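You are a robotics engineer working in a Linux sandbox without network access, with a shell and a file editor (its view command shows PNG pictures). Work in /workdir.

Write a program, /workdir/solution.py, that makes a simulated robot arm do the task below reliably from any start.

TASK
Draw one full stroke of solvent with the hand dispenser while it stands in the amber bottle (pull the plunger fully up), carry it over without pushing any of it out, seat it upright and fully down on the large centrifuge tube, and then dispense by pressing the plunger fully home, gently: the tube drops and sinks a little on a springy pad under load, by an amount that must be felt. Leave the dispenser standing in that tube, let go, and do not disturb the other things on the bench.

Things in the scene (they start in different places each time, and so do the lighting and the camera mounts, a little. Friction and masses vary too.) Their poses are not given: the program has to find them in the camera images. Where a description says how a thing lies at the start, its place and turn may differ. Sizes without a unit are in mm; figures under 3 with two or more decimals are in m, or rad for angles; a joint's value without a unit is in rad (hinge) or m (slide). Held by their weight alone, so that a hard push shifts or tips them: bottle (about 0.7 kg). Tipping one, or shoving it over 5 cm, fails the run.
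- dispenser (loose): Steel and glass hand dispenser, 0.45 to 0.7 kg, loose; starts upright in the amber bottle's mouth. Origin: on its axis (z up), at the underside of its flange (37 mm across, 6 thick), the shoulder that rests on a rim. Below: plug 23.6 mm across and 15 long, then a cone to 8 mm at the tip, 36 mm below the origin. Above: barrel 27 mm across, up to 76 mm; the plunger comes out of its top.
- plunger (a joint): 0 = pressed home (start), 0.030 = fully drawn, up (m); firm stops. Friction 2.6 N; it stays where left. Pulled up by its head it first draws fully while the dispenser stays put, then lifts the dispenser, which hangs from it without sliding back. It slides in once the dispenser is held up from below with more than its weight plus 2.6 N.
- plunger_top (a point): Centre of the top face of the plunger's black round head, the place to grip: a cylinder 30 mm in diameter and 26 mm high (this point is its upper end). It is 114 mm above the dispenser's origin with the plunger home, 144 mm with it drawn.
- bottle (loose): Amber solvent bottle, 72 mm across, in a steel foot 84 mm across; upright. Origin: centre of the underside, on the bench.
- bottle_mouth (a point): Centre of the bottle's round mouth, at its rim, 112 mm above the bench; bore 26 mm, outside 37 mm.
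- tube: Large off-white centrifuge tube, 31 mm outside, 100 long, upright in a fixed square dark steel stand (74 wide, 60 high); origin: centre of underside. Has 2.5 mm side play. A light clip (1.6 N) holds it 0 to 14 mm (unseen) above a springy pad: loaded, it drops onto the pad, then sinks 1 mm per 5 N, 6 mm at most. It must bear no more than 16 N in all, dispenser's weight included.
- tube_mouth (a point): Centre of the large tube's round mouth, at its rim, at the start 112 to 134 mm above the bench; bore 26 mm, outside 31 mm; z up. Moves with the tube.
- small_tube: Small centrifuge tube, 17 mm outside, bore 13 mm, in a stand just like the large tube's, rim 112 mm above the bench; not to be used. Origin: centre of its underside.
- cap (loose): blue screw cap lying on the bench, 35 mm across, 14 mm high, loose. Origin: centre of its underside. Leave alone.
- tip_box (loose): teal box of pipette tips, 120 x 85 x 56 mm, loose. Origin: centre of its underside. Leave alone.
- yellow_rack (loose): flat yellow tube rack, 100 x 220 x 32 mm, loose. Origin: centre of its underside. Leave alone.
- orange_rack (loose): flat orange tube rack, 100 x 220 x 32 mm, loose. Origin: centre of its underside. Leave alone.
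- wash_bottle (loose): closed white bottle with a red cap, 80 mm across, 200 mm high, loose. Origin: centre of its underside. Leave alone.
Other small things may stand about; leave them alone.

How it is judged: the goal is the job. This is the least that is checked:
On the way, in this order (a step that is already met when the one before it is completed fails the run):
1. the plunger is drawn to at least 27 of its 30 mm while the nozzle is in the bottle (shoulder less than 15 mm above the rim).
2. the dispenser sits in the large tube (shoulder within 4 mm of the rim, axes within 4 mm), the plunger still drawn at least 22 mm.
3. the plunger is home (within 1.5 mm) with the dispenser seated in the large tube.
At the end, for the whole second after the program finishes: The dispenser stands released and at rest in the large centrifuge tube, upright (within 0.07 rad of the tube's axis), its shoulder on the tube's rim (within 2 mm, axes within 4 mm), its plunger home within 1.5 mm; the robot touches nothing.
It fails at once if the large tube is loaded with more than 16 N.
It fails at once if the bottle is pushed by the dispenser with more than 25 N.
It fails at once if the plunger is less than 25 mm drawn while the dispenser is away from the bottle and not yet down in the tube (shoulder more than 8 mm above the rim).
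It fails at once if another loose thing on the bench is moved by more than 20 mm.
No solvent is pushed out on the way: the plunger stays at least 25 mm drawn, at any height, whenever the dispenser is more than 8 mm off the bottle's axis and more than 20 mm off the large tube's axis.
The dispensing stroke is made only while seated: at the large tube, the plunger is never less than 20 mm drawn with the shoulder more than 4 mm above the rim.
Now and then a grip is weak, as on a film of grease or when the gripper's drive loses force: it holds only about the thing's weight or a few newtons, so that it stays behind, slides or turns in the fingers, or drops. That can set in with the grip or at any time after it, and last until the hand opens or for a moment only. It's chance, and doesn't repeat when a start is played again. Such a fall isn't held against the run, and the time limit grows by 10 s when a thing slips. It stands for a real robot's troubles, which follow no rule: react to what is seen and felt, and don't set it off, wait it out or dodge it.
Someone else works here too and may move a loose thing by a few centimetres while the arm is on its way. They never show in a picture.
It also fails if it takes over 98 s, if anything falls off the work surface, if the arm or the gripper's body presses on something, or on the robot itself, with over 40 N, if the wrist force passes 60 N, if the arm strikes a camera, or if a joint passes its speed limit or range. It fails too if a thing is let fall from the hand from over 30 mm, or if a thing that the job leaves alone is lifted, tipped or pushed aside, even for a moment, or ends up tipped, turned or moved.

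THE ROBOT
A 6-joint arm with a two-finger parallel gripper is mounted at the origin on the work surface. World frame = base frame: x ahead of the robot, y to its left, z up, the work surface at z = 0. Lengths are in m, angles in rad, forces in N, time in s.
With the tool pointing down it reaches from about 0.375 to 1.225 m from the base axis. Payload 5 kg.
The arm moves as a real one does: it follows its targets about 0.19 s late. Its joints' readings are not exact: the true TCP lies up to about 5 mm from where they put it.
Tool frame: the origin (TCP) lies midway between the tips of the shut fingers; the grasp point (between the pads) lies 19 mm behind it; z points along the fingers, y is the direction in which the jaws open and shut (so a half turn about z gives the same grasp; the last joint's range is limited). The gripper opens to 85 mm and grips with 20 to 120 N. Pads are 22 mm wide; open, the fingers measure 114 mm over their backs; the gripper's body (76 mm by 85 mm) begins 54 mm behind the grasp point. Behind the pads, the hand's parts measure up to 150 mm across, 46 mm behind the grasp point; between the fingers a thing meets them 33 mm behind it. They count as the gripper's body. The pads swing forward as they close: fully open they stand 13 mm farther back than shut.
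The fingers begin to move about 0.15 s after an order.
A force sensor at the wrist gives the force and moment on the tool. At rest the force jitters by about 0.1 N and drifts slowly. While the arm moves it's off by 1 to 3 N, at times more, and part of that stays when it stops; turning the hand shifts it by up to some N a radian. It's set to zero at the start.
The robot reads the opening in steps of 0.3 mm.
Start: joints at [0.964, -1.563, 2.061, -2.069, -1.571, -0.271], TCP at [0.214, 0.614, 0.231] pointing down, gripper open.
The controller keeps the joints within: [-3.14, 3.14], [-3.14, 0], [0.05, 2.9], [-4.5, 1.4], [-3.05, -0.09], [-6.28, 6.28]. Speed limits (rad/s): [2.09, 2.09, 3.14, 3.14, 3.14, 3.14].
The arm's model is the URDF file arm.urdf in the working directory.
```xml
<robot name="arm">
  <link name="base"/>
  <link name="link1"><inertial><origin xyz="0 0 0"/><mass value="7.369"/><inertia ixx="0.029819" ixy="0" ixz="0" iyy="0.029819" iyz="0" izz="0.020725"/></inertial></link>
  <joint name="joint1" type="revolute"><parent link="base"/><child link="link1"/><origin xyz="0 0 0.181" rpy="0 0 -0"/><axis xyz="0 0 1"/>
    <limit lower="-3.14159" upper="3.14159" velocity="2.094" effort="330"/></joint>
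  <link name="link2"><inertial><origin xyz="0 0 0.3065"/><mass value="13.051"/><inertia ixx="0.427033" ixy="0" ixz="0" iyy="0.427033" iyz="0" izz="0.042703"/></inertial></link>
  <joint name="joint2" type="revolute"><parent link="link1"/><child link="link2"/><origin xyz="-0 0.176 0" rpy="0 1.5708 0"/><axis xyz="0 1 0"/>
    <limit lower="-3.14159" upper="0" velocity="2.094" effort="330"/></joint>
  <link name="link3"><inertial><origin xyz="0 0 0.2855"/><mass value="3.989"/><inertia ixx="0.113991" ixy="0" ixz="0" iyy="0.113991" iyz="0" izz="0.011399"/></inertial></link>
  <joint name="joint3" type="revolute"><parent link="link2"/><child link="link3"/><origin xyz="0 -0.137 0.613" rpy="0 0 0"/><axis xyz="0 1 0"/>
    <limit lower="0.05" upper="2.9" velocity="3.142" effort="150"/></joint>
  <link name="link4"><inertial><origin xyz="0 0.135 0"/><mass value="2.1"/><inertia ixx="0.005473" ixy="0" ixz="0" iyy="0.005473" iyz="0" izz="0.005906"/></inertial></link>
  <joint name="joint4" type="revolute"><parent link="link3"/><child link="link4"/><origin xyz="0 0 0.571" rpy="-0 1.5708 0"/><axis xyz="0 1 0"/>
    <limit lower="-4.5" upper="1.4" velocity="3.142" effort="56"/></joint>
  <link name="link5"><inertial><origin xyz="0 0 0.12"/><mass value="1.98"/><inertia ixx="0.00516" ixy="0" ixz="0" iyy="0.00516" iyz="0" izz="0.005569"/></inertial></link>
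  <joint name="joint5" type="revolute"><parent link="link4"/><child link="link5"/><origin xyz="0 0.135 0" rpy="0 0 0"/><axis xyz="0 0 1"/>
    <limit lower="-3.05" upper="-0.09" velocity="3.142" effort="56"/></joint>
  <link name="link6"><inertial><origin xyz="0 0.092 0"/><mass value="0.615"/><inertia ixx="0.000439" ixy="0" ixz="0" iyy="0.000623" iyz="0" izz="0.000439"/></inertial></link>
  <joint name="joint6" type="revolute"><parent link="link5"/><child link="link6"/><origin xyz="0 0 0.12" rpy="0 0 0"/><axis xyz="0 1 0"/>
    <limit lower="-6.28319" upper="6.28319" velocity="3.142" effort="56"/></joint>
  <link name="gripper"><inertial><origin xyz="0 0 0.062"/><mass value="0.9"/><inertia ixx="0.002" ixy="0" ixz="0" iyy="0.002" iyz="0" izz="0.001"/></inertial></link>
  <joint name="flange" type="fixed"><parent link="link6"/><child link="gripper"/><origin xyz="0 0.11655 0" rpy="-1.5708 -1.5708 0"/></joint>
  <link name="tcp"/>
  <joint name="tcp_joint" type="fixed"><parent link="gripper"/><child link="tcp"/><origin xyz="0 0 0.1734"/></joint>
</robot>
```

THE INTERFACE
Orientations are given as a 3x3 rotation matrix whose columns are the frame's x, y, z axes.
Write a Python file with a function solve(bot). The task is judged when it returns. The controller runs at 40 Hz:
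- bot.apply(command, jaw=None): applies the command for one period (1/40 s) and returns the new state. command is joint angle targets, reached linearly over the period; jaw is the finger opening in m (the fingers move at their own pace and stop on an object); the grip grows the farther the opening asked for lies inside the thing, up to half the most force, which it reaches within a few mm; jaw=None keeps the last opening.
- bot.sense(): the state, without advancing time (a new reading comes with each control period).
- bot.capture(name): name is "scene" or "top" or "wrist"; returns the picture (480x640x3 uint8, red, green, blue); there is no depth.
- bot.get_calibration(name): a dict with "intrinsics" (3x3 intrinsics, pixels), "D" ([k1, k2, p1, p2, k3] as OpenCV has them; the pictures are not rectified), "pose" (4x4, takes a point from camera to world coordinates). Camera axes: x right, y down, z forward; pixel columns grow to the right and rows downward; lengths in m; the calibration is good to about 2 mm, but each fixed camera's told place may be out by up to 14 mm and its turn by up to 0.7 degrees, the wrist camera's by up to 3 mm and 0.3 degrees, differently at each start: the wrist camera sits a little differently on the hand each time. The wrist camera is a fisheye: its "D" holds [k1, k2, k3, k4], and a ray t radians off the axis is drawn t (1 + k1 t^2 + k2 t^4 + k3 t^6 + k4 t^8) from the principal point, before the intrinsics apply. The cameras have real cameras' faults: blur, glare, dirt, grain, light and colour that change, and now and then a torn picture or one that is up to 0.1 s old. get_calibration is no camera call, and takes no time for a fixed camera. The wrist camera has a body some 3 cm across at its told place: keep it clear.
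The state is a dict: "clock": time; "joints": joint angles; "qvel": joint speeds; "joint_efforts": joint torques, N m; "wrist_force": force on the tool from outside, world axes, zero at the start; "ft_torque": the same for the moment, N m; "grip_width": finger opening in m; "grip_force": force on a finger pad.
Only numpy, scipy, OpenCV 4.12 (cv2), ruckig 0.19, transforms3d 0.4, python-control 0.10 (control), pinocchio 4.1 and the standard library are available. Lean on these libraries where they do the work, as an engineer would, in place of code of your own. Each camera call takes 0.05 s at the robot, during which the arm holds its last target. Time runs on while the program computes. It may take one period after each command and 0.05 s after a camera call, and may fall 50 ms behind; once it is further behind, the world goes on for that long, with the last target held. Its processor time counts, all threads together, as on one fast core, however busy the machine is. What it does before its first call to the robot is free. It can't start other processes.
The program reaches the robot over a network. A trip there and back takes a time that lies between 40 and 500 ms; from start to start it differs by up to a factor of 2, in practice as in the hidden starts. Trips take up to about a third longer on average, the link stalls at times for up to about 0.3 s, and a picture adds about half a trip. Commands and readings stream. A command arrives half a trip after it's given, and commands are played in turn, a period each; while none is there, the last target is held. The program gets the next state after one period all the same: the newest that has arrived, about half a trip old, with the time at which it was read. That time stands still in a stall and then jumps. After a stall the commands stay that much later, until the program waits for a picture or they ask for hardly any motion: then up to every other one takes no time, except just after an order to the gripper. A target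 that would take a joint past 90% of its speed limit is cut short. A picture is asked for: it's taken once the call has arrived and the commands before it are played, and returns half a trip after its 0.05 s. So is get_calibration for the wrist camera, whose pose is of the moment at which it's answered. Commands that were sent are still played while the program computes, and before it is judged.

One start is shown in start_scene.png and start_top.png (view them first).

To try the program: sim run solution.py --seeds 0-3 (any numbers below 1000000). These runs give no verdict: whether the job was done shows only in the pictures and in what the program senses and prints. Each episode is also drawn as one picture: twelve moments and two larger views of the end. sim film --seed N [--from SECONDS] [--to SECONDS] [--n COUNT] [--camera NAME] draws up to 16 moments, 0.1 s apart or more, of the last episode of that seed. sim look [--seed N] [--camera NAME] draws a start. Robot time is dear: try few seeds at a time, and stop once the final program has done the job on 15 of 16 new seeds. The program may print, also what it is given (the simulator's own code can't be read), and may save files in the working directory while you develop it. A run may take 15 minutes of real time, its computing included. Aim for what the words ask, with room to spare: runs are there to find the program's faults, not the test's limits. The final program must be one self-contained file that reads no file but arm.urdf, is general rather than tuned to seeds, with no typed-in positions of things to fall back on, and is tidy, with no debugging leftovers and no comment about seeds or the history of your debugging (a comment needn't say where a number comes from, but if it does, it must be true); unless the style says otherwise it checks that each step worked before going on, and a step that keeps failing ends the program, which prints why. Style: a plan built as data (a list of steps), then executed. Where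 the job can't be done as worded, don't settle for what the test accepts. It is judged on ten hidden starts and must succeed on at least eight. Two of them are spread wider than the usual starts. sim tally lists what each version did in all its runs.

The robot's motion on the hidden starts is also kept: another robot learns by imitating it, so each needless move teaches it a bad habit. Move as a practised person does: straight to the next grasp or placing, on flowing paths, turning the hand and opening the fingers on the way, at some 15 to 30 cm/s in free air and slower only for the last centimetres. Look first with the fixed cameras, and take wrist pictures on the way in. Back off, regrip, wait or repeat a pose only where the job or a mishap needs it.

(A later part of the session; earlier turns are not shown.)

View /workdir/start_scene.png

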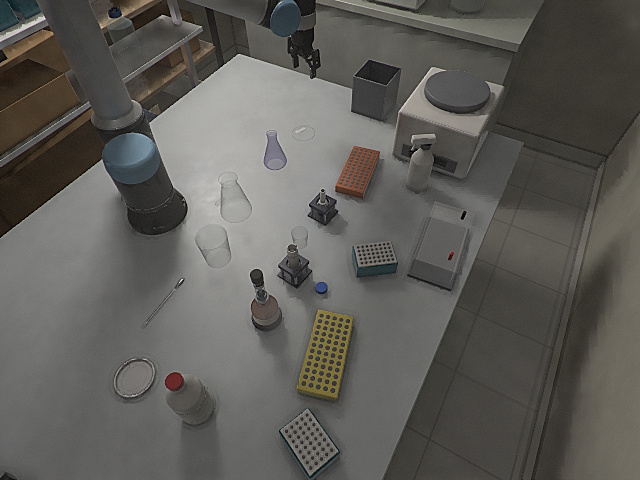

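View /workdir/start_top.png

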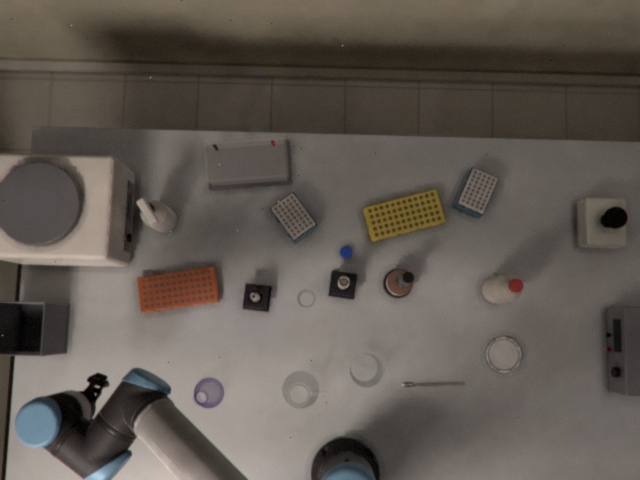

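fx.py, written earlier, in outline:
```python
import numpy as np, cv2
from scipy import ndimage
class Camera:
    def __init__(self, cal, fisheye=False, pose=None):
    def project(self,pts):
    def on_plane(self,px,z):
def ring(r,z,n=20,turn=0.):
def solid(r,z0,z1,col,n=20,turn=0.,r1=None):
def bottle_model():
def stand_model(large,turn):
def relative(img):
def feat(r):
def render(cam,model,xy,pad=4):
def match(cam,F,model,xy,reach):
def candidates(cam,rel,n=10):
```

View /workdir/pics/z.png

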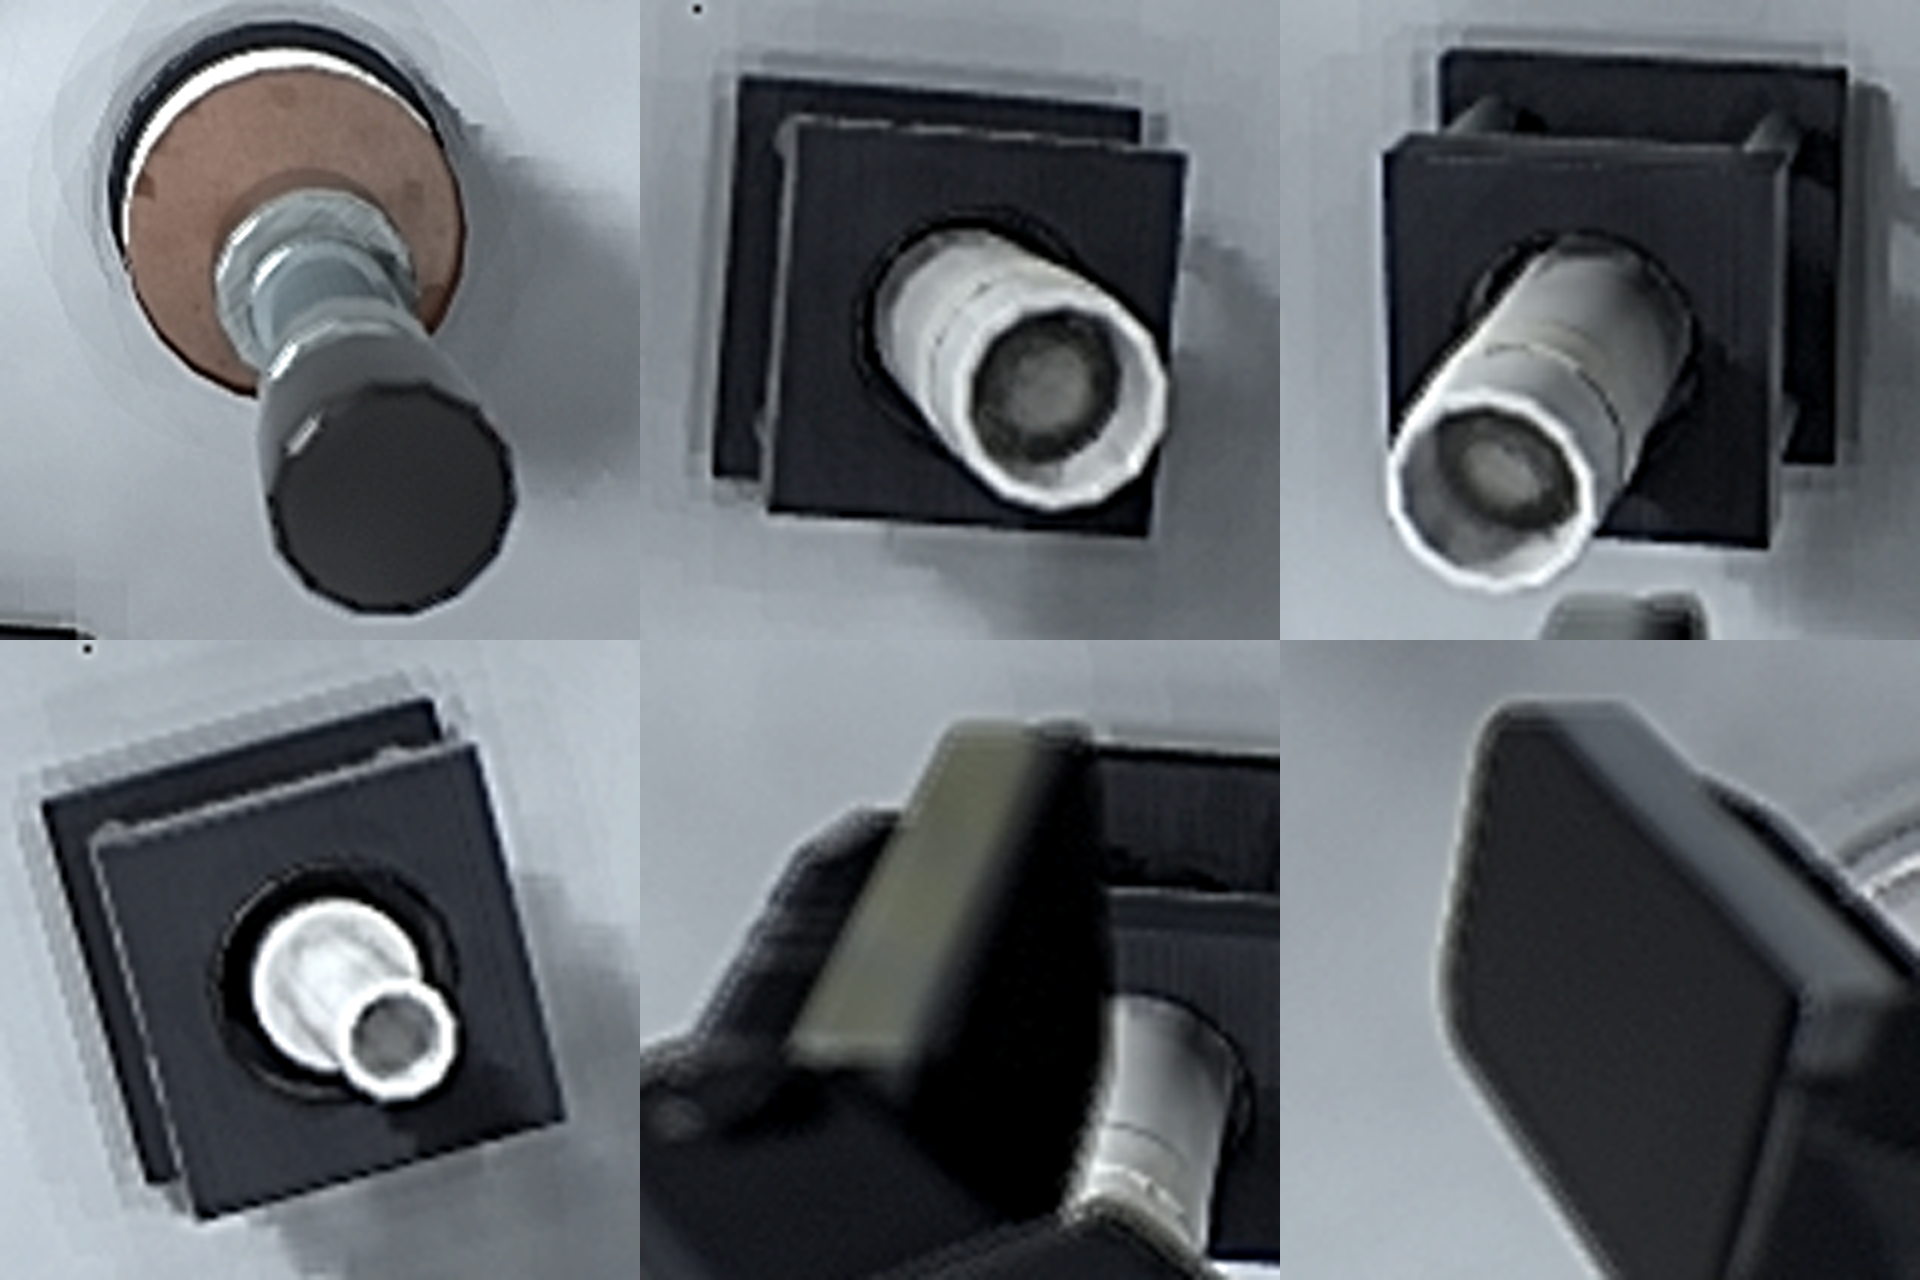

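```bash
cd /workdir; cat > m5.py <<'E'
import pickle,glob,cv2,numpy as np
from fx import *
d=pickle.load(open(sorted(glob.glob('data/p*.pkl'))[0],'rb'))
C=[Camera(d['wc'],True,p) for _,p in d['pics']]
def tri(obs):
    A=np.zeros((3,3));b=np.zeros(3)
    for k,px in obs:
        o=C[k].pose[:3,3];r=C[k].on_plane(np.array(px),0)-o;r/=np.linalg.norm(r);P=np.eye(3)-np.outer(r,r);A+=P;b+=P@o
    return np.linalg.solve(A,b).round(4)
f4=lambda x,y:(337+(x-640)*106/640-.5,132+y*106/640-.5)
f3=lambda x,y:(177+(x-1280)*106/640-.5,202+y*106/640-.5)
for a,b in [((790,122),(1385,152)),((1187,153),(1777,165)),((1147,537),(1768,548)),((738,76),(1442,52)),((1140,108),(1848,67)),((1065,405),(1490,488))]:
    print(tri([(4,f4(*a)),(3,f3(*b))]))
print(tri([(1,(360,240)),(2,(372,274)),(3,(320,70))]),tri([(1,(343,198)),(2,(348,208)),(3,(319,100))]),d['B'],d['S'])
f5=lambda x,y:(332+x*106/640-.5,132+(y-640)*106/640-.5)
for z in(.06,.07,.08,.09): print(z,np.linalg.norm(np.diff(C[5].on_plane(np.array([f5(250,985),f5(420,985)]),z),axis=0)))
print(tri([(5,f5(335,985)),(6,(294,35))]),tri([(5,f5(398,1040)),(6,(291,18))]))
ds=[pickle.load(open(f,'rb')) for f in sorted(glob.glob('data/g*.pkl'))]
ims=[cv2.resize(np.hstack([d['wrist'][280:380,190:270],d['wrist'][280:380,460:540]])[...,::-1],None,fx=2,fy=2) for d in ds]
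cv2.imwrite('pics/z.png',np.vstack([np.hstack(ims[i:i+6]) for i in range(0,24,6)]))
X=d['X'];c=Camera(d['wc'],True,X)
print(c.project(np.array([[x,y,-.013] for y in(-.0425,.0425) for x in(.011,-.011)])))
E
python m5.py
```

View /workdir/pics/z.png

```text
[ 0.511  -0.0657  0.0576]
[ 0.4919 -0.1279  0.0587]
[ 0.4309 -0.1076  0.0603]
[ 0.5174 -0.0629  0.0048]
[ 0.4948 -0.1339  0.0037]
[ 0.4705 -0.0882  0.1222]
[ 0.5981 -0.2146  0.2283] [ 0.5943 -0.2134  0.0508] [ 0.60027128 -0.20793722] [array([ 0.47504371, -0.08285838]), array([0.46497522, 0.2124909 ]), array([0.83069713, 0.36201143]), array([0.84630138, 0.20418196]), array([0.64194022, 0.07411092]), array([ 0.75095377, -0.41710535]), array([ 0.59999747, -0.21323867]), array([ 0.55738414, -0.53838516]), array([0.49569073, 0.36441801]), array([ 0.74230872, -0.18612236]), array([ 0.6263117 , -0.06884483])]
0.06 0.02799427463105454
0.07 0.02729849805279277
0.08 0.026602721474530962
0.09 0.025906944896269192
[0.461  0.2138 0.0627] [0.4609 0.2129 0.1152]
[[246.90312399 297.73739869]
 [251.12965013 353.34244419]
 [489.36884056 294.79184937]
 [480.51332605 348.37438154]]
```

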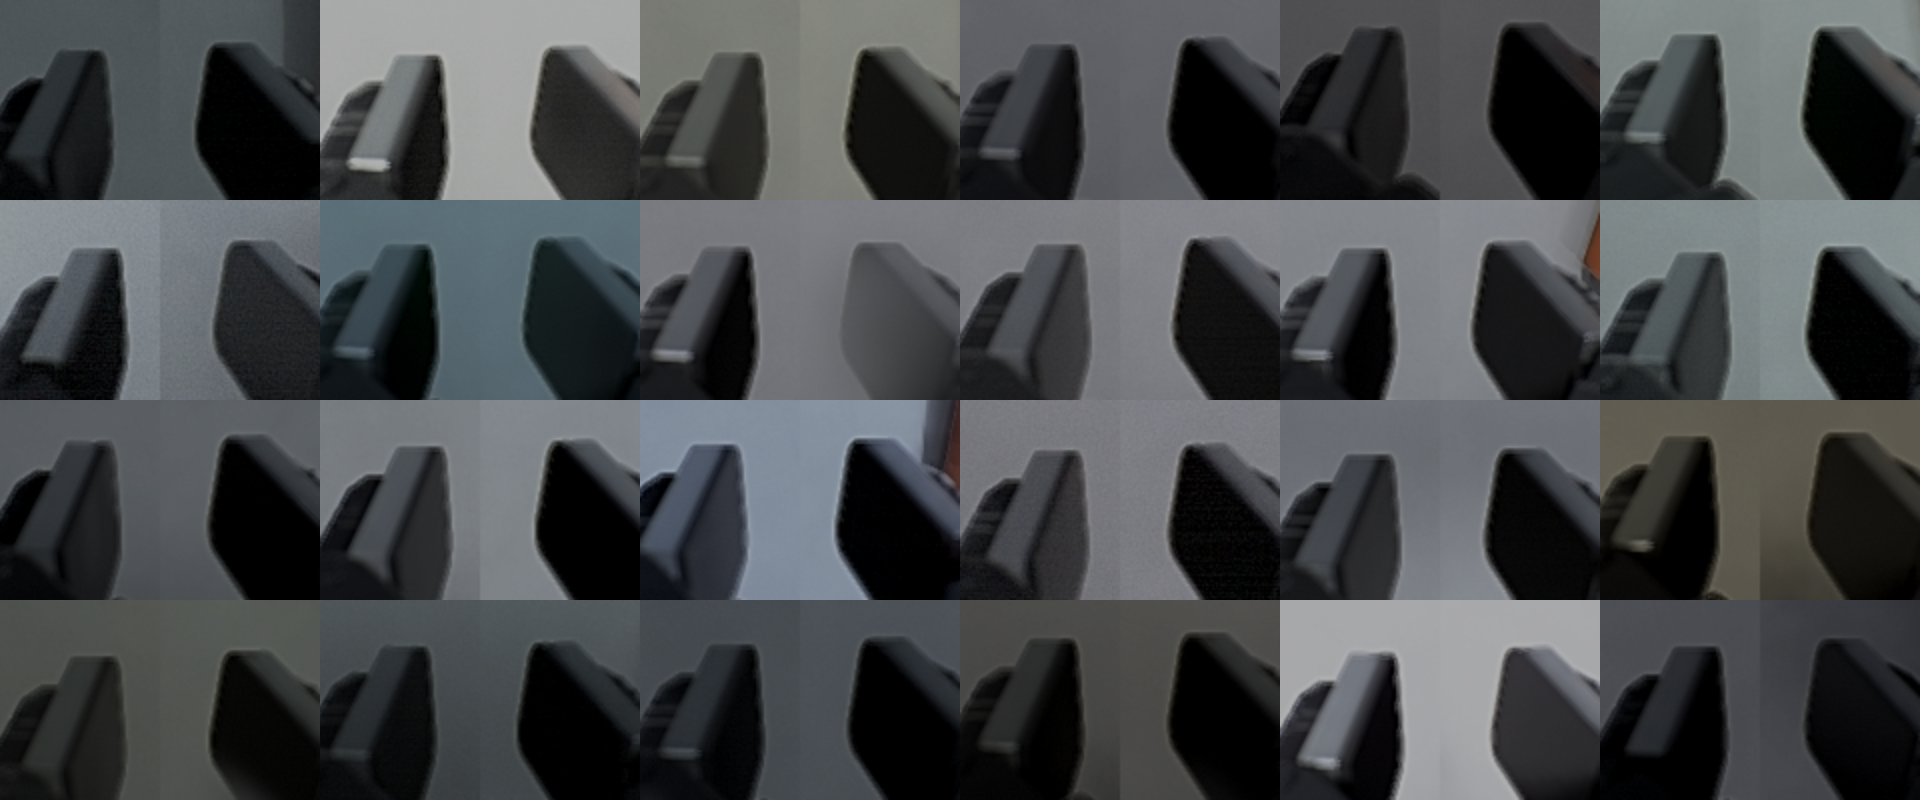

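```bash
cd /workdir; cat > fit.py <<'E'
import pickle,glob,cv2,numpy as np
from fx import *
import fx
from scipy.optimize import minimize
cv2.setNumThreads(1)
ds=[pickle.load(open(f,'rb')) for f in sorted(glob.glob('data/g*.pkl'))]
V=[];B=[]
for d in ds:
    v=[(Camera(d[n+'_cal']),d[n]) for n in("top","scene")]
    b=max(survey(v)['bottle'],key=lambda a:a[0])[1]
    if min(b[0][0],b[1][0])>.55:
        for (c,i),m in zip(v,b): V.append((c,feat(relative(i)),m[1]))
def model(p):
    z1,z2,z3,z4,z5,r4,foot,ar,ag,ab,wh,st,st2,hd,lo=p
    A=(ar,ag,ab)
    return [solid(.042,0,z1/10,(foot,)*3),solid(.036,z1/10,z2/10,np.array(A)*lo),solid(.036,z2/10,z3/10,(wh,)*3),solid(.036,z3/10,z4/10,A),solid(.036,z4/10,z5/10,A,r1=r4/10),
      solid(.0185,.106,.118,(st,)*3),solid(.0135,.118,.2,(st2,)*3),solid(.015,.2,.226,(hd,)*3)]
f=lambda p:-np.mean([match(c,F,model(p),xy,.012)[0] for c,F,xy in V])
p=np.array([.14,.22,.52,.65,.9,.18,.2,.85,.6,.5,1.1,.7,.7,.3,.6]);best=f(p);print(best)
for s in(.1,.1,.05,.05,.025):
    for i in range(len(p)):
        for sg in(1,-1):
            while True:
                q=p.copy();q[i]+=s*sg;v=f(q)
                if v<best-1e-4 and q[i]>0:p,best=q,v
                else:break
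    print(best,p.round(2))
E
time python fit.py
```

```text
-0.7843849501189064
-0.8360348711995518 [0.14 0.32 0.62 0.65 0.9  0.18 0.1  0.75 0.6  0.5  0.9  0.5  0.6  0.3
 0.6 ]
-0.8360348711995518 [0.14 0.32 0.62 0.65 0.9  0.18 0.1  0.75 0.6  0.5  0.9  0.5  0.6  0.3
 0.6 ]
-0.8377829684930689 [0.14 0.32 0.62 0.65 0.9  0.18 0.15 0.75 0.6  0.55 0.9  0.55 0.6  0.3
 0.6 ]
-0.8391429501421311 [0.14 0.32 0.62 0.7  0.9  0.18 0.2  0.75 0.6  0.55 0.9  0.55 0.6  0.35
 0.55]
-0.8403101440738229 [0.14 0.32 0.62 0.7  0.9  0.18 0.22 0.72 0.6  0.52 0.9  0.55 0.6  0.35
 0.55]

real	0m25.212s
user	0m25.375s
sys	0m0.360s
```

```bash
cd /workdir; cat > solution.py <<'E'
"""Draw a stroke with the hand dispenser, carry it to the large tube and dispense it there.

The fixed cameras give rough places, a wrist picture before each contact gives the exact one,
and the wrist force tells when the dispenser is seated and when the plunger is home.
The job is the list PLAN at the end of the file. Units: m, rad, N, s.
"""
from collections import namedtuple

import cv2
import numpy as np
import pinocchio as pin
from ruckig import InputParameter, OutputParameter, Result, Ruckig
from scipy.optimize import least_squares

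cv2.setNumThreads(1)

# The things
STROKE = 0.030
HEAD_RADIUS = 0.015
HEAD_ABOVE_SHOULDER = 0.114          # plunger home
TIP_BELOW_SHOULDER = 0.036
BOTTLE_RIM = 0.112
TUBE_RIM = (0.112, 0.134)
TUBE_DROP = 0.014
RIM_RADIUS = 0.01425                 # middle of the large tube's wall
PLUNGER_FRICTION = 2.6
CLIP_FORCE = 1.6
PAD_STIFFNESS = 5000.0
LEAST_WEIGHT = 0.45 * 9.81

# The hand and its motion
DT = 1 / 40
JAW_OPEN, JAW_GRIP, JAW_RELEASE = 0.085, 0.018, 0.060
HEAD_IN_HAND = 0.035                 # the head's top lies this far behind the TCP
HANG = HEAD_ABOVE_SHOULDER + STROKE - HEAD_IN_HAND   # TCP to shoulder, plunger drawn
HOVER = 0.045                        # TCP above the head for the wrist picture
CARRY_Z = TUBE_RIM[1] + 0.025 + TIP_BELOW_SHOULDER + HANG
LOOK_SHORT = 0.060                   # this far short of the tube, the load does not hide it
INNER_REACH = 0.41
FAST, NEAR, DRAW, ENTER, PRESS = 0.28, 0.10, 0.05, 0.03, 0.02
UP = np.array([0.0, 0.0, 1.0])


class StepFailed(Exception):
    """A step's check did not pass; `resume` names the step to go on from, if not the usual one."""

    def __init__(self, why, resume=None):
        super().__init__(why)
        self.resume = resume


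def at(xy, z):
    return np.array([xy[0], xy[1], z])


def unit(v):
    return v / (np.linalg.norm(v) + 1e-12)


def wrap(angle):
    return (angle + np.pi) % (2 * np.pi) - np.pi


# ---------------------------------------------------------------- pictures

class View:
    """A picture with the camera that took it."""

    def __init__(self, image, calibration, pose=None):
        self.image = image
        self.K = np.array(calibration["intrinsics"], float)
        self.D = np.array(calibration["D"], float)
        self.pose = np.array(calibration["pose"] if pose is None else pose, float)
        self.fisheye = len(self.D) == 4

    @property
    def eye(self):
        return self.pose[:3, 3]

    def project(self, points):
        local = (np.reshape(points, (-1, 3)) - self.eye) @ self.pose[:3, :3]
        r = np.hypot(local[:, 0], local[:, 1]) + 1e-12
        if self.fisheye:
            t = np.arctan2(r, local[:, 2])
            scale = t * np.polyval(np.r_[self.D[::-1], 1], t * t) / r
        else:
            scale = np.polyval([self.D[4], self.D[1], self.D[0], 1], (r / local[:, 2]) ** 2) / local[:, 2]
        pixels = local[:, :2] * scale[:, None] * np.diag(self.K)[:2] + self.K[:2, 2]
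        return pixels.reshape(np.shape(points)[:-1] + (2,))

    def on_plane(self, pixels, z):
        """Where the rays through these pixels meet the level plane at height z."""
        undistort = cv2.fisheye.undistortPoints if self.fisheye else cv2.undistortPoints
        flat = undistort(np.reshape(pixels, (-1, 1, 2)).astype(float), self.K, self.D)[:, 0]
        rays = np.c_[flat, np.ones(len(flat))] @ self.pose[:3, :3].T
        points = self.eye + rays * (z - self.eye[2]) / rays[:, 2:]
        return points.reshape(np.shape(pixels)[:-1] + (3,))

    def sample(self, layer, points):
        """A layer of the picture at a 2-D array of world points."""
        pixels = self.project(points).astype(np.float32)
        return cv2.remap(layer, pixels, None, cv2.INTER_LINEAR, borderMode=cv2.BORDER_REPLICATE)

    def grey(self, blur=0.7):
        return cv2.GaussianBlur(self.image.astype(np.float32).mean(2), (0, 0), blur)


def circle(radius, z=0.0, n=20, turn=0.0):
    a = turn + np.arange(n) * 2 * np.pi / n
    return np.c_[radius * np.cos(a), radius * np.sin(a), np.full(n, z)]


# Models for the fixed cameras: convex solids from the bottom up, coloured relative to the bench.

def solid(radius, z0, z1, colour, top_radius=None, n=20, turn=0.0):
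    corners = np.vstack([circle(radius, z0, n, turn), circle(top_radius or radius, z1, n, turn)])
    return corners, np.broadcast_to(colour, 3)


def bottle_model():
    amber = np.array([0.75, 0.58, 0.5])
    return [solid(0.042, 0, 0.014, 0.2), solid(0.036, 0.014, 0.032, 0.55 * amber),
            solid(0.036, 0.032, 0.062, 0.9), solid(0.036, 0.062, 0.07, amber),
            solid(0.036, 0.07, 0.09, amber, 0.018), solid(0.0185, 0.106, 0.118, 0.55),
            solid(0.0135, 0.118, 0.2, 0.6), solid(HEAD_RADIUS, 0.2, 0.226, 0.33)]


def stand_model(turn, large):
    stand = [solid(0.0523, 0, 0.005, 0.28, n=4, turn=turn), solid(0.036, 0.005, 0.055, 0.35, n=4, turn=turn),
             solid(0.046, 0.055, 0.06, 0.3, n=4, turn=turn)]
    if large:
        return stand + [solid(0.0155, 0.06, 0.123, 1.0), solid(0.012, 0.123, 0.123, 0.6)]
    return stand + [solid(0.014, 0.06, 0.062, 1.0), solid(0.0085, 0.06, 0.112, 1.0),
                    solid(0.0055, 0.112, 0.112, 0.55)]


def colour_features(relative):
    red, green, blue = cv2.split(relative)
    return cv2.merge([(red + green + blue) / 3, 2 * (red - blue), 2 * (red - green)])


class FixedView(View):
    """A fixed camera's picture, divided by the bench's local colour to take out the lighting."""

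    def __init__(self, image, calibration):
        super().__init__(image, calibration)
        small = cv2.resize(image, None, fx=0.25, fy=0.25, interpolation=cv2.INTER_AREA)
        bench = cv2.resize(cv2.medianBlur(small, 21), image.shape[1::-1])
        relative = (image.astype(np.float32) + 4) / (bench.astype(np.float32) + 4)
        self.features = colour_features(cv2.GaussianBlur(np.minimum(relative, 1.3), (0, 0), 0.7))

    def dark_spots(self, count=10):
        """Bench places, within the arm's reach, of the darkest blobs of a stand's or bottle's size."""
        half = cv2.resize(self.features[..., 0], None, fx=0.5, fy=0.5, interpolation=cv2.INTER_AREA)
        blob = cv2.GaussianBlur(half, (0, 0), 10) - cv2.GaussianBlur(half, (0, 0), 4)
        rows, cols = np.nonzero((blob == cv2.dilate(blob, np.ones((11, 11)))) & (blob > 0.02))
        xy = self.on_plane(np.c_[cols, rows] * 2 + 0.5, 0.04)[:, :2]
        reach = np.hypot(*xy.T)
        ok = (reach > 0.33) & (reach < 1.0) & (xy[:, 0] > 0.2) & (abs(xy[:, 1]) < 0.62)
        return xy[ok][np.argsort(-blob[rows, cols][ok])[:count]]

    def render(self, model, xy):
        """The model's features as they would look at xy, and the pixel of their top left corner."""
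        outlines = [self.project(corners + at(xy, 0)) for corners, _ in model]
        corner = np.floor(np.vstack(outlines).min(0)) - 4
        width, height = (np.ceil(np.vstack(outlines).max(0)) + 4 - corner).astype(int)
        canvas = np.full((3 * height, 3 * width, 3), 128, np.uint8)
        for outline, (_, colour) in zip(outlines, model):
            hull = cv2.convexHull(np.round(((outline - corner) * 3 + 1) * 8).astype(np.int32))
            cv2.fillConvexPoly(canvas, hull, (128 * colour).tolist(), shift=3)
        picture = cv2.resize(canvas, (width, height), interpolation=cv2.INTER_AREA).astype(np.float32) / 128
        return colour_features(cv2.GaussianBlur(picture, (0, 0), 0.9)), corner

    def match(self, model, xy, within=0.04):
        """The best correlation of the model near xy, and its place."""
        template, corner = self.render(model, xy)
        size = np.array(template.shape[1::-1])
        margin = int(within * self.K[0, 0] / np.linalg.norm(self.eye - at(xy, 0))) + 1
        area = cv2.getRectSubPix(self.features, (size + 2 * margin).tolist(), (corner + (size - 1) / 2).tolist())
        _, score, _, best = cv2.minMaxLoc(cv2.matchTemplate(area, template, cv2.TM_CCOEFF_NORMED))
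        return score, self.on_plane(self.project(at(xy, 0.06)) + best - margin, 0.06)[:2]

    def tube_score(self, model, xy):
        """Correlation over just the tube and the plate around it, to a fraction of a pixel."""
        template, corner = self.render(model, xy)
        around = self.project(np.vstack([circle(0.024, 0.06), circle(0.017, 0.115)]) + at(xy, 0))
        mask = np.zeros(template.shape[:2], np.uint8)
        cv2.fillConvexPoly(mask, cv2.convexHull(np.round(around - corner).astype(np.int32)), 1)
        size = np.array(template.shape[1::-1])
        grey, wanted = np.ascontiguousarray(self.features[..., 0]), template[..., 0][mask > 0]
        shifts = np.mgrid[-2:2.1:0.5, -2:2.1:0.5].reshape(2, -1).T
        seen = [cv2.getRectSubPix(grey, size.tolist(), (corner + (size - 1) / 2 + s).tolist())[mask > 0]
                for s in shifts]
        return np.corrcoef(wanted, seen)[0, 1:].max()


Match = namedtuple("Match", "score xy places turn")


def match_all(views, model, xy, turn=0.0):
    scores, places = zip(*(view.match(model, xy) for view in views))
    weights = np.maximum(scores, 0.01) ** 2
    return Match(np.average(scores, weights=weights), np.average(places, 0, weights), places, turn)


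def find_bottle_and_stands(views):
    """The bottle's match and the two stands' matches, the one with the large tube first."""
    spots = []
    for spot in np.vstack([view.dark_spots() for view in views]):
        if all(np.linalg.norm(spot - other) > 0.03 for other in spots):
            spots.append(spot)

    def best(matches):
        return max(matches, key=lambda m: m.score)

    def stand_at(xy, turns):
        return best(match_all(views, stand_model(turn, True), xy, turn) for turn in turns)

    def largeness(stand):
        return sum(view.tube_score(stand_model(stand.turn, True), xy)
                   - view.tube_score(stand_model(stand.turn, False), xy)
                   for view, xy in zip(views, stand.places))

    found = [best(match_all(views, bottle_model(), spot) for spot in spots)]
    rough = [stand_at(spot, np.arange(3) * np.pi / 6) for spot in spots]
    for _ in range(2):
        stand = best(m for m in rough if all(np.linalg.norm(m.xy - f.xy) > 0.06 for f in found))
        found.append(stand_at(stand.xy, stand.turn + np.arange(-2, 3) * np.pi / 24))
    return found[0], sorted(found[1:], key=largeness, reverse=True)


# Wrist pictures: circles are sought in the picture as laid onto a level plane.

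GRID = 0.001


def level_grid(centre, half):
    n = round(half / GRID)
    x, y = np.mgrid[-n:n + 1, -n:n + 1] * GRID
    return np.dstack([x, y, 0 * x]) + centre


def ring_kernel(radius):
    n = int(radius / GRID) + 3
    x, y = np.mgrid[-n:n + 1, -n:n + 1].astype(np.float32)
    r = np.hypot(x, y) + 1e-6
    ring = np.exp(-0.5 * ((r - radius / GRID) / 0.8) ** 2)
    return ring / ring.sum(), x / r, y / r


def edge_ring_map(flat, radius):
    """For each centre, how much of a circle of this radius is an edge, darker inside (up to 1)."""
    gx, gy = np.gradient(np.log(flat + 8))
    size = np.hypot(gx, gy) + 0.03
    ring, nx, ny = ring_kernel(radius)
    return cv2.filter2D(gx / size, -1, ring * nx) + cv2.filter2D(gy / size, -1, ring * ny)


def fit_circle(view, centre, radius, response):
    """Fit a level circle of known radius to the peaks of `response` along its spokes.

    Returns the centre, its distance taken from the circle's size in the picture, and the share
    of the spokes that agree with it.
    """
    grey, spokes = view.grey(), circle(1, n=72)
    centre, seen = centre.copy(), radius
    for band in (0.003, 0.0015):
        radii = seen + np.arange(-band, band, 0.0001)
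        wide = np.r_[radii[0] - np.arange(20, 0, -1) * 0.0001, radii, radii[-1] + np.arange(1, 21) * 0.0001]
        strength = response(view.sample(grey, centre + spokes[:, None] * wide[:, None]))[:, 20:-20]
        points = centre[:2] + spokes[:, :2] * radii[strength.argmax(1), None]
        weight = np.sqrt(np.clip(strength.max(1) / (np.percentile(strength.max(1), 70) + 1e-6), 0, 1))

        def miss(c):
            return np.linalg.norm(points - c[:2], axis=1) - c[2]

        fit = least_squares(lambda c: weight * miss(c), np.r_[centre[:2], seen],
                            loss="cauchy", f_scale=0.0003, x_scale=0.001).x
        centre[:2], seen = fit[:2], fit[2]
    agree = np.mean((abs(miss(fit)) < 0.0006) & (weight > 0.3))
    return view.eye + (centre - view.eye) * radius / seen, agree


def rising_edge(profiles):
    return np.roll(profiles, -4, 1) - np.roll(profiles, 4, 1)


def bright_line(profiles):
    return 2 * profiles - np.roll(profiles, -18, 1) - np.roll(profiles, 18, 1)


def at_height(view, point, z):
    """The point at height z that the camera sees in the same direction."""
    return view.eye + (point - view.eye) * (z - view.eye[2]) / (point[2] - view.eye[2])


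def find_head(view, xy, heights, over_bottle):
    """The centre of the plunger head's top face, sought near xy at the given heights."""
    grey, half = view.grey(), 0.11
    support = 0.0
    if over_bottle:
        colour = view.sample(view.image, level_grid(at(xy, 0.07), half)).astype(np.float32) + 8
        red = np.log(colour[..., 0] / colour[..., 2])
        amber = np.clip((red - np.median(red)) / 0.25, 0, 1)
        support = 0.5 * (cv2.filter2D(amber, -1, ring_kernel(0.031)[0])
                         - cv2.filter2D(amber, -1, ring_kernel(0.045)[0]))
    best, centre = -np.inf, None
    for z in heights:
        grid = level_grid(at(xy, z), half)
        score = (edge_ring_map(view.sample(grey, grid), HEAD_RADIUS) + support)[20:-20, 20:-20]
        if score.max() > best:
            best, centre = score.max(), grid[20:-20, 20:-20].reshape(-1, 3)[score.argmax()]
    centre, agree = fit_circle(view, centre, HEAD_RADIUS, rising_edge)
    print("head", best, centre, agree)
    return centre if best > 0.35 and agree > 0.4 else None


def find_rim(view, xy):
    """The centre of the large tube's rim, sought near xy."""
    grey, half = view.grey(), 0.075
    plate = np.log(view.sample(grey, level_grid(at(xy, 0.06), half)) + 8)
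    dark = np.clip((np.percentile(plate, 75) - plate) / 0.5, 0, 1)
    support = 0.5 * cv2.filter2D(dark, -1, ring_kernel(0.027)[0])
    best, centre = -np.inf, None
    for z in np.linspace(*TUBE_RIM, 3):
        grid = level_grid(at(xy, z), half)
        flat = view.sample(grey, grid)
        score = edge_ring_map(flat, RIM_RADIUS - 0.0014) - edge_ring_map(flat, RIM_RADIUS + 0.0014)
        score = (score + support)[28:-28, 28:-28]
        if score.max() > best:
            best, centre = score.max(), grid[28:-28, 28:-28].reshape(-1, 3)[score.argmax()]
    centre, agree = fit_circle(view, centre, RIM_RADIUS, bright_line)
    print("rim", best, centre, agree)
    return centre if best > 0.7 and agree > 0.5 else None


def finger_offset(view, width):
    """How far along the tool's y the gap between the open fingers seems to lie; view in tool frame."""
    step = 0.0001
    y = np.arange(-0.006, 0.006, step)
    x = np.linspace(-0.006, 0.006, 13)[:, None]
    grey, edges = np.log(view.grey(1.0) + 8), []
    for side in (-1, 1):
        points = np.dstack(np.broadcast_arrays(x, side * width / 2 + y, -0.013))
        edges.append(np.maximum(-side * np.gradient(view.sample(grey, points).mean(0)), 0))
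    i, j = np.indices((len(y), len(y)))
    both = np.sqrt(edges[0][i]) + np.sqrt(edges[1][j])
    best = np.argmax(both * (abs(i - j) * step < 0.003))
    return (y[i.flat[best]] + y[j.flat[best]]) / 2


# ---------------------------------------------------------------- the arm

Reading = namedtuple("Reading", "time tcp force width")


def rounded_path(points, speeds, blend):
    """Points along a polyline with rounded corners, their distances along it and their speeds."""
    path, pace = [points[0]], [speeds[0]]
    u = np.linspace(0, 1, 25)[:, None]
    for k in range(1, len(points) - 1):
        back, ahead = points[k - 1] - points[k], points[k + 1] - points[k]
        reach_back = min(blend[k - 1], np.linalg.norm(path[-1] - points[k]))
        reach_ahead = min(blend[k - 1], np.linalg.norm(ahead) * (0.5 if k < len(points) - 2 else 1))
        path.extend(points[k] + (1 - u) ** 2 * unit(back) * reach_back + u ** 2 * unit(ahead) * reach_ahead)
        bend = np.linalg.norm(unit(back) + unit(ahead)) + 1e-6
        corner_speed = np.sqrt(0.9 * min(reach_back, reach_ahead) / bend) if bend > 0.05 else np.inf
        pace.extend([speeds[k - 1]] + [min(max(speeds[k - 1], speeds[k]), max(corner_speed, PRESS))] * 24)
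    path, pace = np.array(path + [points[-1]]), np.array(pace + [speeds[-1]])
    return path, np.r_[0, np.cumsum(np.linalg.norm(np.diff(path, axis=0), axis=1))], pace


class Arm:
    """Moves the TCP with the tool pointing down; yaw is the heading of the tool's x axis."""

    def __init__(self, bot):
        self.bot = bot
        self.model = pin.buildModelFromUrdf("arm.urdf")
        self.data = self.model.createData()
        self.frame = self.model.getFrameId("tcp")
        state = bot.sense()
        self.command = np.array(state["joints"], float)
        pose = self.fk(self.command)
        self.target, self.yaw = pose[:3, 3].copy(), np.arctan2(pose[1, 0], pose[0, 0])
        self.readings = []
        self.note(state)
        self.wrist = bot.get_calibration("wrist")
        self.mount = np.linalg.inv(pose) @ np.array(self.wrist["pose"])

    def fk(self, joints):
        pin.framesForwardKinematics(self.model, self.data, np.asarray(joints, float))
        return self.data.oMf[self.frame].homogeneous.copy()

    def note(self, state):
        if not self.readings or state["clock"] > self.now.time:
            self.readings.append(Reading(state["clock"], self.fk(state["joints"])[:3, 3],
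                                         np.array(state["wrist_force"]), state["grip_width"]))

    @property
    def now(self):
        return self.readings[-1]

    def force(self, count=5):
        return np.mean([r.force for r in self.readings[-count:]], axis=0)

    def tick(self, target=None, yaw=None, jaw=None):
        """One control period."""
        self.target = self.target if target is None else np.array(target)
        self.yaw = self.yaw if yaw is None else yaw
        turn = pin.rpy.rpyToMatrix(np.pi, 0, self.yaw)
        for _ in range(3):
            pose = self.fk(self.command)
            error = np.r_[self.target - pose[:3, 3], pin.log3(turn @ pose[:3, :3].T)]
            jacobian = pin.computeFrameJacobian(self.model, self.data, self.command, self.frame,
                                                pin.LOCAL_WORLD_ALIGNED)
            self.command = self.command + np.linalg.solve(jacobian, error)
        self.note(self.bot.apply(self.command, jaw))

    def hold(self, seconds, until=lambda: False, jaw=None):
        """Stay put for at most this long; tells whether `until` came true."""
        for _ in range(round(seconds / DT)):
            self.tick(jaw=jaw)
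            jaw = None
            if until():
                return True
        return False

    def travel(self, legs, yaw=None, jaw=None, stop=lambda: False, floor=None):
        """Move along legs of (point, speed, corner radius at its end) in one flowing motion.

        Brakes and returns False once `stop` is true. `floor` gives the height that a path which
        ends straight down may reach for now.
        """
        points, speeds, blends = zip(*legs)
        path, along, pace = rounded_path([self.target, *points], speeds, blends)
        first_yaw, length = self.yaw, along[-1] + 1e-9
        turn = 0.0 if yaw is None else yaw - first_yaw
        pace = np.minimum(pace, 1.1 * length / max(abs(turn), 1e-6))
        generator, goal, out = Ruckig(1, DT), InputParameter(1), OutputParameter(1)
        goal.max_acceleration, goal.max_jerk = [0.7], [5.0]
        end, stopped = length, False
        while True:
            s, v = goal.current_position[0], goal.current_velocity[0]
            braking = v * v / 1.4 + 0.12 * abs(v)
            if not stopped and stop():
                end, stopped = min(end, s + braking), True
            goal.target_position = [end if floor is None else min(end, length - (floor() - path[-1, 2]))]
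            first, last = np.clip(np.searchsorted(along, [s + 1e-9, s + braking + 1e-9]), 1, len(along) - 1)
            goal.max_velocity = [pace[first:last + 1].min()]
            done = generator.update(goal, out) == Result.Finished
            out.pass_to_input(goal)
            s = out.new_position[0]
            u = np.clip(s / length, 0, 1)
            self.tick([np.interp(s, along, axis) for axis in path.T], first_yaw + turn * u * u * (3 - 2 * u), jaw)
            jaw = None
            if done:
                return not stopped

    def look(self):
        """A wrist picture, taken once the arm has caught up with its target."""
        self.hold(0.35)
        image = self.bot.capture("wrist")
        self.tick()
        return View(image, self.wrist, self.fk(self.bot.sense()["joints"]) @ self.mount)


def clear_of_base(start, goal):
    """A leg to put in if the straight way would pass too near the base; else none."""
    a, b = start[:2], goal[:2]
    u = np.clip(-a @ (b - a) / ((b - a) @ (b - a) + 1e-12), 0, 1)
    nearest = a + u * (b - a)
    if not 0.1 < u < 0.9 or np.linalg.norm(nearest) > INNER_REACH:
        return []
    return [(at(unit(nearest) * (INNER_REACH + 0.04), goal[2]), FAST, 0.2)]


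# ---------------------------------------------------------------- the steps

class Job:
    """The steps of the job and what they have found out so far."""

    def __init__(self, bot):
        self.bot, self.arm = bot, Arm(bot)
        self.bottle = self.tube = self.other_stand = self.head = self.rim = None
        self.empty = np.zeros(3)         # wrist force with nothing in the hand
        self.weight = None

    def gripping(self):
        return abs(self.arm.now.width - 2 * HEAD_RADIUS) < 0.005

    def survey(self):
        views = [FixedView(self.bot.capture(name), self.bot.get_calibration(name)) for name in ("top", "scene")]
        bottle, (large, small) = find_bottle_and_stands(views)
        print("survey", [(round(m.score, 2), m.xy.round(4)) for m in (bottle, large, small)])
        if min(bottle.score, large.score) < 0.5:
            raise StepFailed("the bottle and the large tube are not both to be seen")
        self.bottle, self.tube, self.other_stand = bottle.xy, large.xy, small.xy

    def reach(self):
        """Go above the plunger, turning the hand so that its camera will see the tube coming."""
        arm, start = self.arm, self.arm.target
        goal = at(self.bottle, BOTTLE_RIM + HEAD_ABOVE_SHOULDER + HOVER)
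        easy = arm.yaw + np.arctan2(goal[1], goal[0]) - np.arctan2(start[1], start[0])
        camera_side = easy - np.arctan2(arm.mount[1, 3], arm.mount[0, 3])
        carry = self.tube - self.bottle
        off = wrap(np.arctan2(carry[1], carry[0]) - camera_side)
        rise = at(start + 0.3 * (goal - start), goal[2] + 0.01)
        arm.travel((clear_of_base(start, goal) or [(rise, FAST, 0.1)]) + [(goal, FAST, 0)],
                   yaw=easy + off - np.clip(off, -1.3, 1.3), jaw=JAW_OPEN)

    def sight_head(self):
        arm = self.arm
        view = arm.look()
        shift = finger_offset(View(view.image, arm.wrist, arm.mount), arm.now.width)
        print("shift", shift)
        arm.mount[1, 3] -= shift
        view.pose[:3, 3] -= shift * pin.rpy.rpyToMatrix(np.pi, 0, arm.yaw)[:, 1]
        home = BOTTLE_RIM + HEAD_ABOVE_SHOULDER
        head = find_head(view, self.bottle, [home], True)
        if head is None:
            raise StepFailed("the plunger's head is not to be seen")
        self.head = at_height(view, head, (head[2] + home) / 2)
        self.bottle = self.head[:2]
        self.empty = arm.force()

    def grasp(self):
        arm, top = self.arm, self.head[2]
        if not arm.travel([(at(self.head, top + 0.005), NEAR * 1.5, 0.025), (at(self.head, top - HEAD_IN_HAND), NEAR, 0)],
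                          stop=lambda: arm.force(2)[2] - self.empty[2] > 8):
            raise StepFailed("the hand met something on the way down")
        arm.hold(2.0, lambda: self.bot.sense()["grip_force"] > 15, jaw=JAW_GRIP)
        if not self.gripping():
            raise StepFailed("the head is not between the fingers")

    def draw_and_carry(self):
        arm, start = self.arm, self.arm.target
        goal = at(self.tube - LOOK_SHORT * unit(self.tube - self.bottle), CARRY_Z)
        arm.travel([(start + (STROKE + 0.005) * UP, DRAW, 0), (at(start, CARRY_Z), 0.15, 0.025),
                    *clear_of_base(start, goal), (goal, FAST, 0)], stop=lambda: not self.gripping())
        if not self.gripping():
            raise StepFailed("the dispenser has left the hand")

    def sight_tube(self):
        arm = self.arm
        view = arm.look()
        self.weight = self.empty[2] - arm.force()[2]
        print("weight", self.weight)
        rim = find_rim(view, self.tube)
        if rim is None:
            raise StepFailed("the large tube's rim is not to be seen")
        self.rim = at_height(view, rim, np.clip(rim[2], TUBE_RIM[0] - 0.004, TUBE_RIM[1] + 0.004))

    def seat_and_press(self):
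        arm, rim = self.arm, self.rim
        hanging = arm.force()[2]
        borne = hanging + (CLIP_FORCE + self.weight + PLUNGER_FRICTION) / 2
        first = len(arm.readings)

        def floor():
            z, force = np.array([(r.tcp[2], r.force[2]) for r in arm.readings[first - 2:]]).T
            pressed = -np.diff(z)[(force[1:] > borne) & (z[1:] < rim[2] + HANG + 0.03)].sum()
            return z[-1] - (STROKE - pressed - 0.001)

        seat = rim[2] + HANG
        tip_in = seat + TIP_BELOW_SHOULDER
        arm.travel([(at(rim, arm.target[2]), 0.15, 0.02), (at(rim, tip_in), 0.06, 0)])
        arm.travel([(at(rim, seat), ENTER, 0), (at(rim, seat - TUBE_DROP - STROKE - 0.012), PRESS, 0)], floor=floor)

    def press_home(self):
        arm = self.arm
        sliding = np.median([r.force[2] for r in arm.readings[-25:]])
        print("sliding", sliding - self.empty[2], arm.now.time)
        for _ in range(300):
            z = arm.now.tcp[2] - (sliding + 4 - arm.force(2)[2]) / PAD_STIFFNESS
            arm.tick(at(arm.target, np.clip(z, arm.target[2] - 0.004 * DT, arm.target[2])))
            if arm.force(3)[2] > sliding + 2.5:
                print("home", arm.now.time, arm.now.tcp)
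                return
        raise StepFailed("the plunger does not come home")

    def release(self):
        arm = self.arm
        if not arm.hold(2.0, lambda: arm.now.width > 2 * HEAD_RADIUS + 0.008, jaw=JAW_RELEASE):
            raise StepFailed("the fingers do not open")
        arm.travel([(arm.target + (HEAD_IN_HAND + HOVER) * UP, 0.15, 0)])
        find_head(arm.look(), self.rim, [arm.target[2] - HOVER], False)


Step = namedtuple("Step", "name action retry_from")

PLAN = [
    Step("survey", Job.survey, "survey"),
    Step("reach", Job.reach, None),
    Step("sight head", Job.sight_head, None),
    Step("grasp", Job.grasp, None),
    Step("draw and carry", Job.draw_and_carry, None),
    Step("sight tube", Job.sight_tube, None),
    Step("seat and press", Job.seat_and_press, None),
    Step("press home", Job.press_home, None),
    Step("release", Job.release, None),
]
TRIES = 3


def solve(bot):
    job = Job(bot)
    names = [step.name for step in PLAN]
    failures = dict.fromkeys(names, 0)
    index = 0
    while index < len(PLAN):
        step = PLAN[index]
        try:
            step.action(job)
            index += 1
        except StepFailed as failure:
            failures[step.name] += 1
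            resume = failure.resume or step.retry_from
            print(f"{step.name}: {failure}")
            if resume is None or failures[step.name] >= TRIES:
                print(f"Giving up at the step '{step.name}'.")
                return
            index = names.index(resume)
    print("Done: the dispenser stands in the large tube with its plunger home.")
E
cat > rec_tail.py <<'E'

_solve=solve
def solve(bot):
    import pickle,time,os,traceback
    L=dict(s=[],pics=[],marks=[],cal={})
    class B:
        def sense(s): return bot.sense()
        def apply(s,c,jaw=None):
            r=bot.apply(c,jaw);L['s'].append((r,np.array(c),jaw));return r
        def capture(s,n):
            i=bot.capture(n);L['pics'].append((n,i,len(L['s']),bot.sense()));return i
        def get_calibration(s,n):
            L['cal'][n]=bot.get_calibration(n);return L['cal'][n]
    def wrapd(st):
        def f(job):
            L['marks'].append((st.name,len(L['s']),bot.sense()['clock']))
            try: st.action(job)
            finally: L.setdefault('job',[]).append({k:np.copy(v) for k,v in list(vars(job).items())+[('mount',job.arm.mount)] if isinstance(v,(np.ndarray,float))})
        return st._replace(action=f)
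    PLAN[:]=[wrapd(s) for s in PLAN]
    try:_solve(B())
    except Exception: traceback.print_exc();raise
    finally:
        n='/workdir/runs/%d_%d.pkl'%(time.time(),os.getpid());pickle.dump(L,open(n,'wb'));print(n,[(m[0][:7],round(m[2],1)) for m in L['marks']])
E
mkdir -p runs; cat > go.sh <<'E'
cat solution.py rec_tail.py > rec.py; sim run rec.py --seeds $1
E
cat > t1.py <<'E'
import pickle,glob,time
from solution import *
for i,f in enumerate(sorted(glob.glob('data/g*.pkl'))):
    d=pickle.load(open(f,'rb')); t=time.time()
    V=[FixedView(d[n],d[n+'_cal']) for n in("top","scene")]
    b,S=find_bottle_and_stands(V);t=time.time()-t
    L=[[round(v.tube_score(stand_model(s.turn,True),xy)-v.tube_score(stand_model(s.turn,False),xy),2) for v,xy in zip(V,s.places)] for s in S]
    arm=type('A',(),{})();m=pin.buildModelFromUrdf('arm.urdf');dt=m.createData();pin.framesForwardKinematics(m,dt,d['s']['joints'])
    X=np.linalg.inv(dt.oMf[m.getFrameId('tcp')].homogeneous)@d['wrist_cal']['pose']
    print(i,round(t,2),*["%.2f %s"%(m.score,m.xy.round(3)) for m in(b,*S)],np.array(L).ravel(),round(finger_offset(View(d['wrist'],d['wrist_cal'],X),.085)*1e3,2))
E
python t1.py
```

```text
0 0.31 0.89 [0.43  0.081] 0.85 [ 0.611 -0.342] 0.84 [0.607 0.219] [ 0.26  0.2  -0.17 -0.26] -1.45
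1 0.22 0.85 [ 0.442 -0.136] 0.86 [0.514 0.125] 0.73 [0.5   0.316] [ 0.15  0.04 -0.19 -0.13] 1.05
2 0.26 0.75 [0.406 0.291] 0.77 [0.655 0.102] 0.85 [ 0.615 -0.153] [ 0.28  0.16 -0.22 -0.26] 0.75
3 0.25 0.83 [ 0.468 -0.019] 0.88 [ 0.617 -0.335] 0.85 [0.539 0.17 ] [ 0.2   0.21 -0.25 -0.33] 0.65
4 0.25 0.74 [ 0.564 -0.247] 0.65 [0.55  0.369] 0.85 [0.459 0.092] [ 0.26  0.1  -0.26 -0.27] 1.15
5 0.26 0.56 [0.472 0.349] 0.87 [0.504 0.109] 0.86 [ 0.535 -0.13 ] [ 0.16  0.16 -0.26 -0.26] 0.0
6 0.23 0.88 [ 0.632 -0.229] 0.80 [0.444 0.269] 0.87 [0.5   0.045] [ 0.27  0.11 -0.31 -0.31] 1.15
7 0.25 0.62 [ 0.576 -0.163] 0.87 [ 0.471 -0.056] 0.82 [0.511 0.193] [ 0.24  0.15 -0.26 -0.31] -0.8
8 0.29 0.75 [0.517 0.219] 0.91 [ 0.506 -0.245] 0.82 [ 0.595 -0.002] [ 0.23  0.2  -0.25 -0.3 ] -1.2
9 0.25 0.88 [ 0.509 -0.304] 0.84 [0.633 0.077] 0.79 [0.654 0.283] [ 0.21  0.16 -0.2  -0.29] 1.8
10 0.28 0.89 [ 0.562 -0.3  ] 0.83 [0.598 0.003] 0.79 [0.654 0.251] [ 0.29  0.2  -0.23 -0.1 ] -2.05
11 0.29 0.83 [0.397 0.36 ] 0.86 [ 0.661 -0.226] 0.82 [0.565 0.044] [ 0.23  0.26 -0.24 -0.34] 1.35
12 0.28 0.77 [ 0.602 -0.207] 0.89 [ 0.477 -0.081] 0.86 [0.465 0.214] [ 0.27  0.14 -0.25 -0.29] 0.65
13 0.26 0.86 [ 0.703 -0.122] 0.90 [0.443 0.043] 0.73 [0.538 0.287] [ 0.17  0.16 -0.18 -0.26] 2.4
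14 0.28 0.56 [0.526 0.397] 0.83 [ 0.621 -0.197] 0.77 [ 0.634 -0.005] [ 0.17  0.2  -0.23 -0.34] -1.9
15 0.27 0.79 [0.669 0.1  ] 0.80 [ 0.425 -0.3  ] 0.85 [0.464 0.187] [ 0.22  0.18 -0.27 -0.26] 1.35
16 0.29 0.79 [ 0.489 -0.17 ] 0.77 [ 0.594 -0.073] 0.83 [0.587 0.201] [ 0.24  0.12 -0.22 -0.27] 0.35
17 0.29 0.75 [0.601 0.247] 0.88 [ 0.559 -0.194] 0.85 [0.495 0.082] [ 0.21  0.19 -0.26 -0.28] -0.3
18 0.28 0.87 [0.43  0.157] 0.89 [ 0.604 -0.307] 0.75 [ 0.661 -0.027] [ 0.21  0.19 -0.22 -0.35] 1.25
19 0.28 0.85 [ 0.595 -0.061] 0.90 [ 0.503 -0.21 ] 0.77 [0.521 0.285] [ 0.24  0.21 -0.19 -0.07] -1.2
20 0.26 0.72 [0.631 0.183] 0.90 [ 0.518 -0.378] 0.87 [ 0.484 -0.153] [ 0.21  0.24 -0.24 -0.3 ] 0.5
21 0.25 0.88 [ 0.623 -0.275] 0.83 [0.465 0.152] 0.85 [ 0.447 -0.075] [ 0.12  0.05 -0.28 -0.34] 0.45
22 0.21 0.82 [0.469 0.247] 0.69 [0.532 0.135] 0.84 [ 0.537 -0.137] [ 0.13 -0.02 -0.25 -0.25] 0.65
23 0.22 0.77 [ 0.409 -0.197] 0.80 [0.63  0.329] 0.84 [0.636 0.137] [ 0.2   0.03 -0.23 -0.33] 0.25
```

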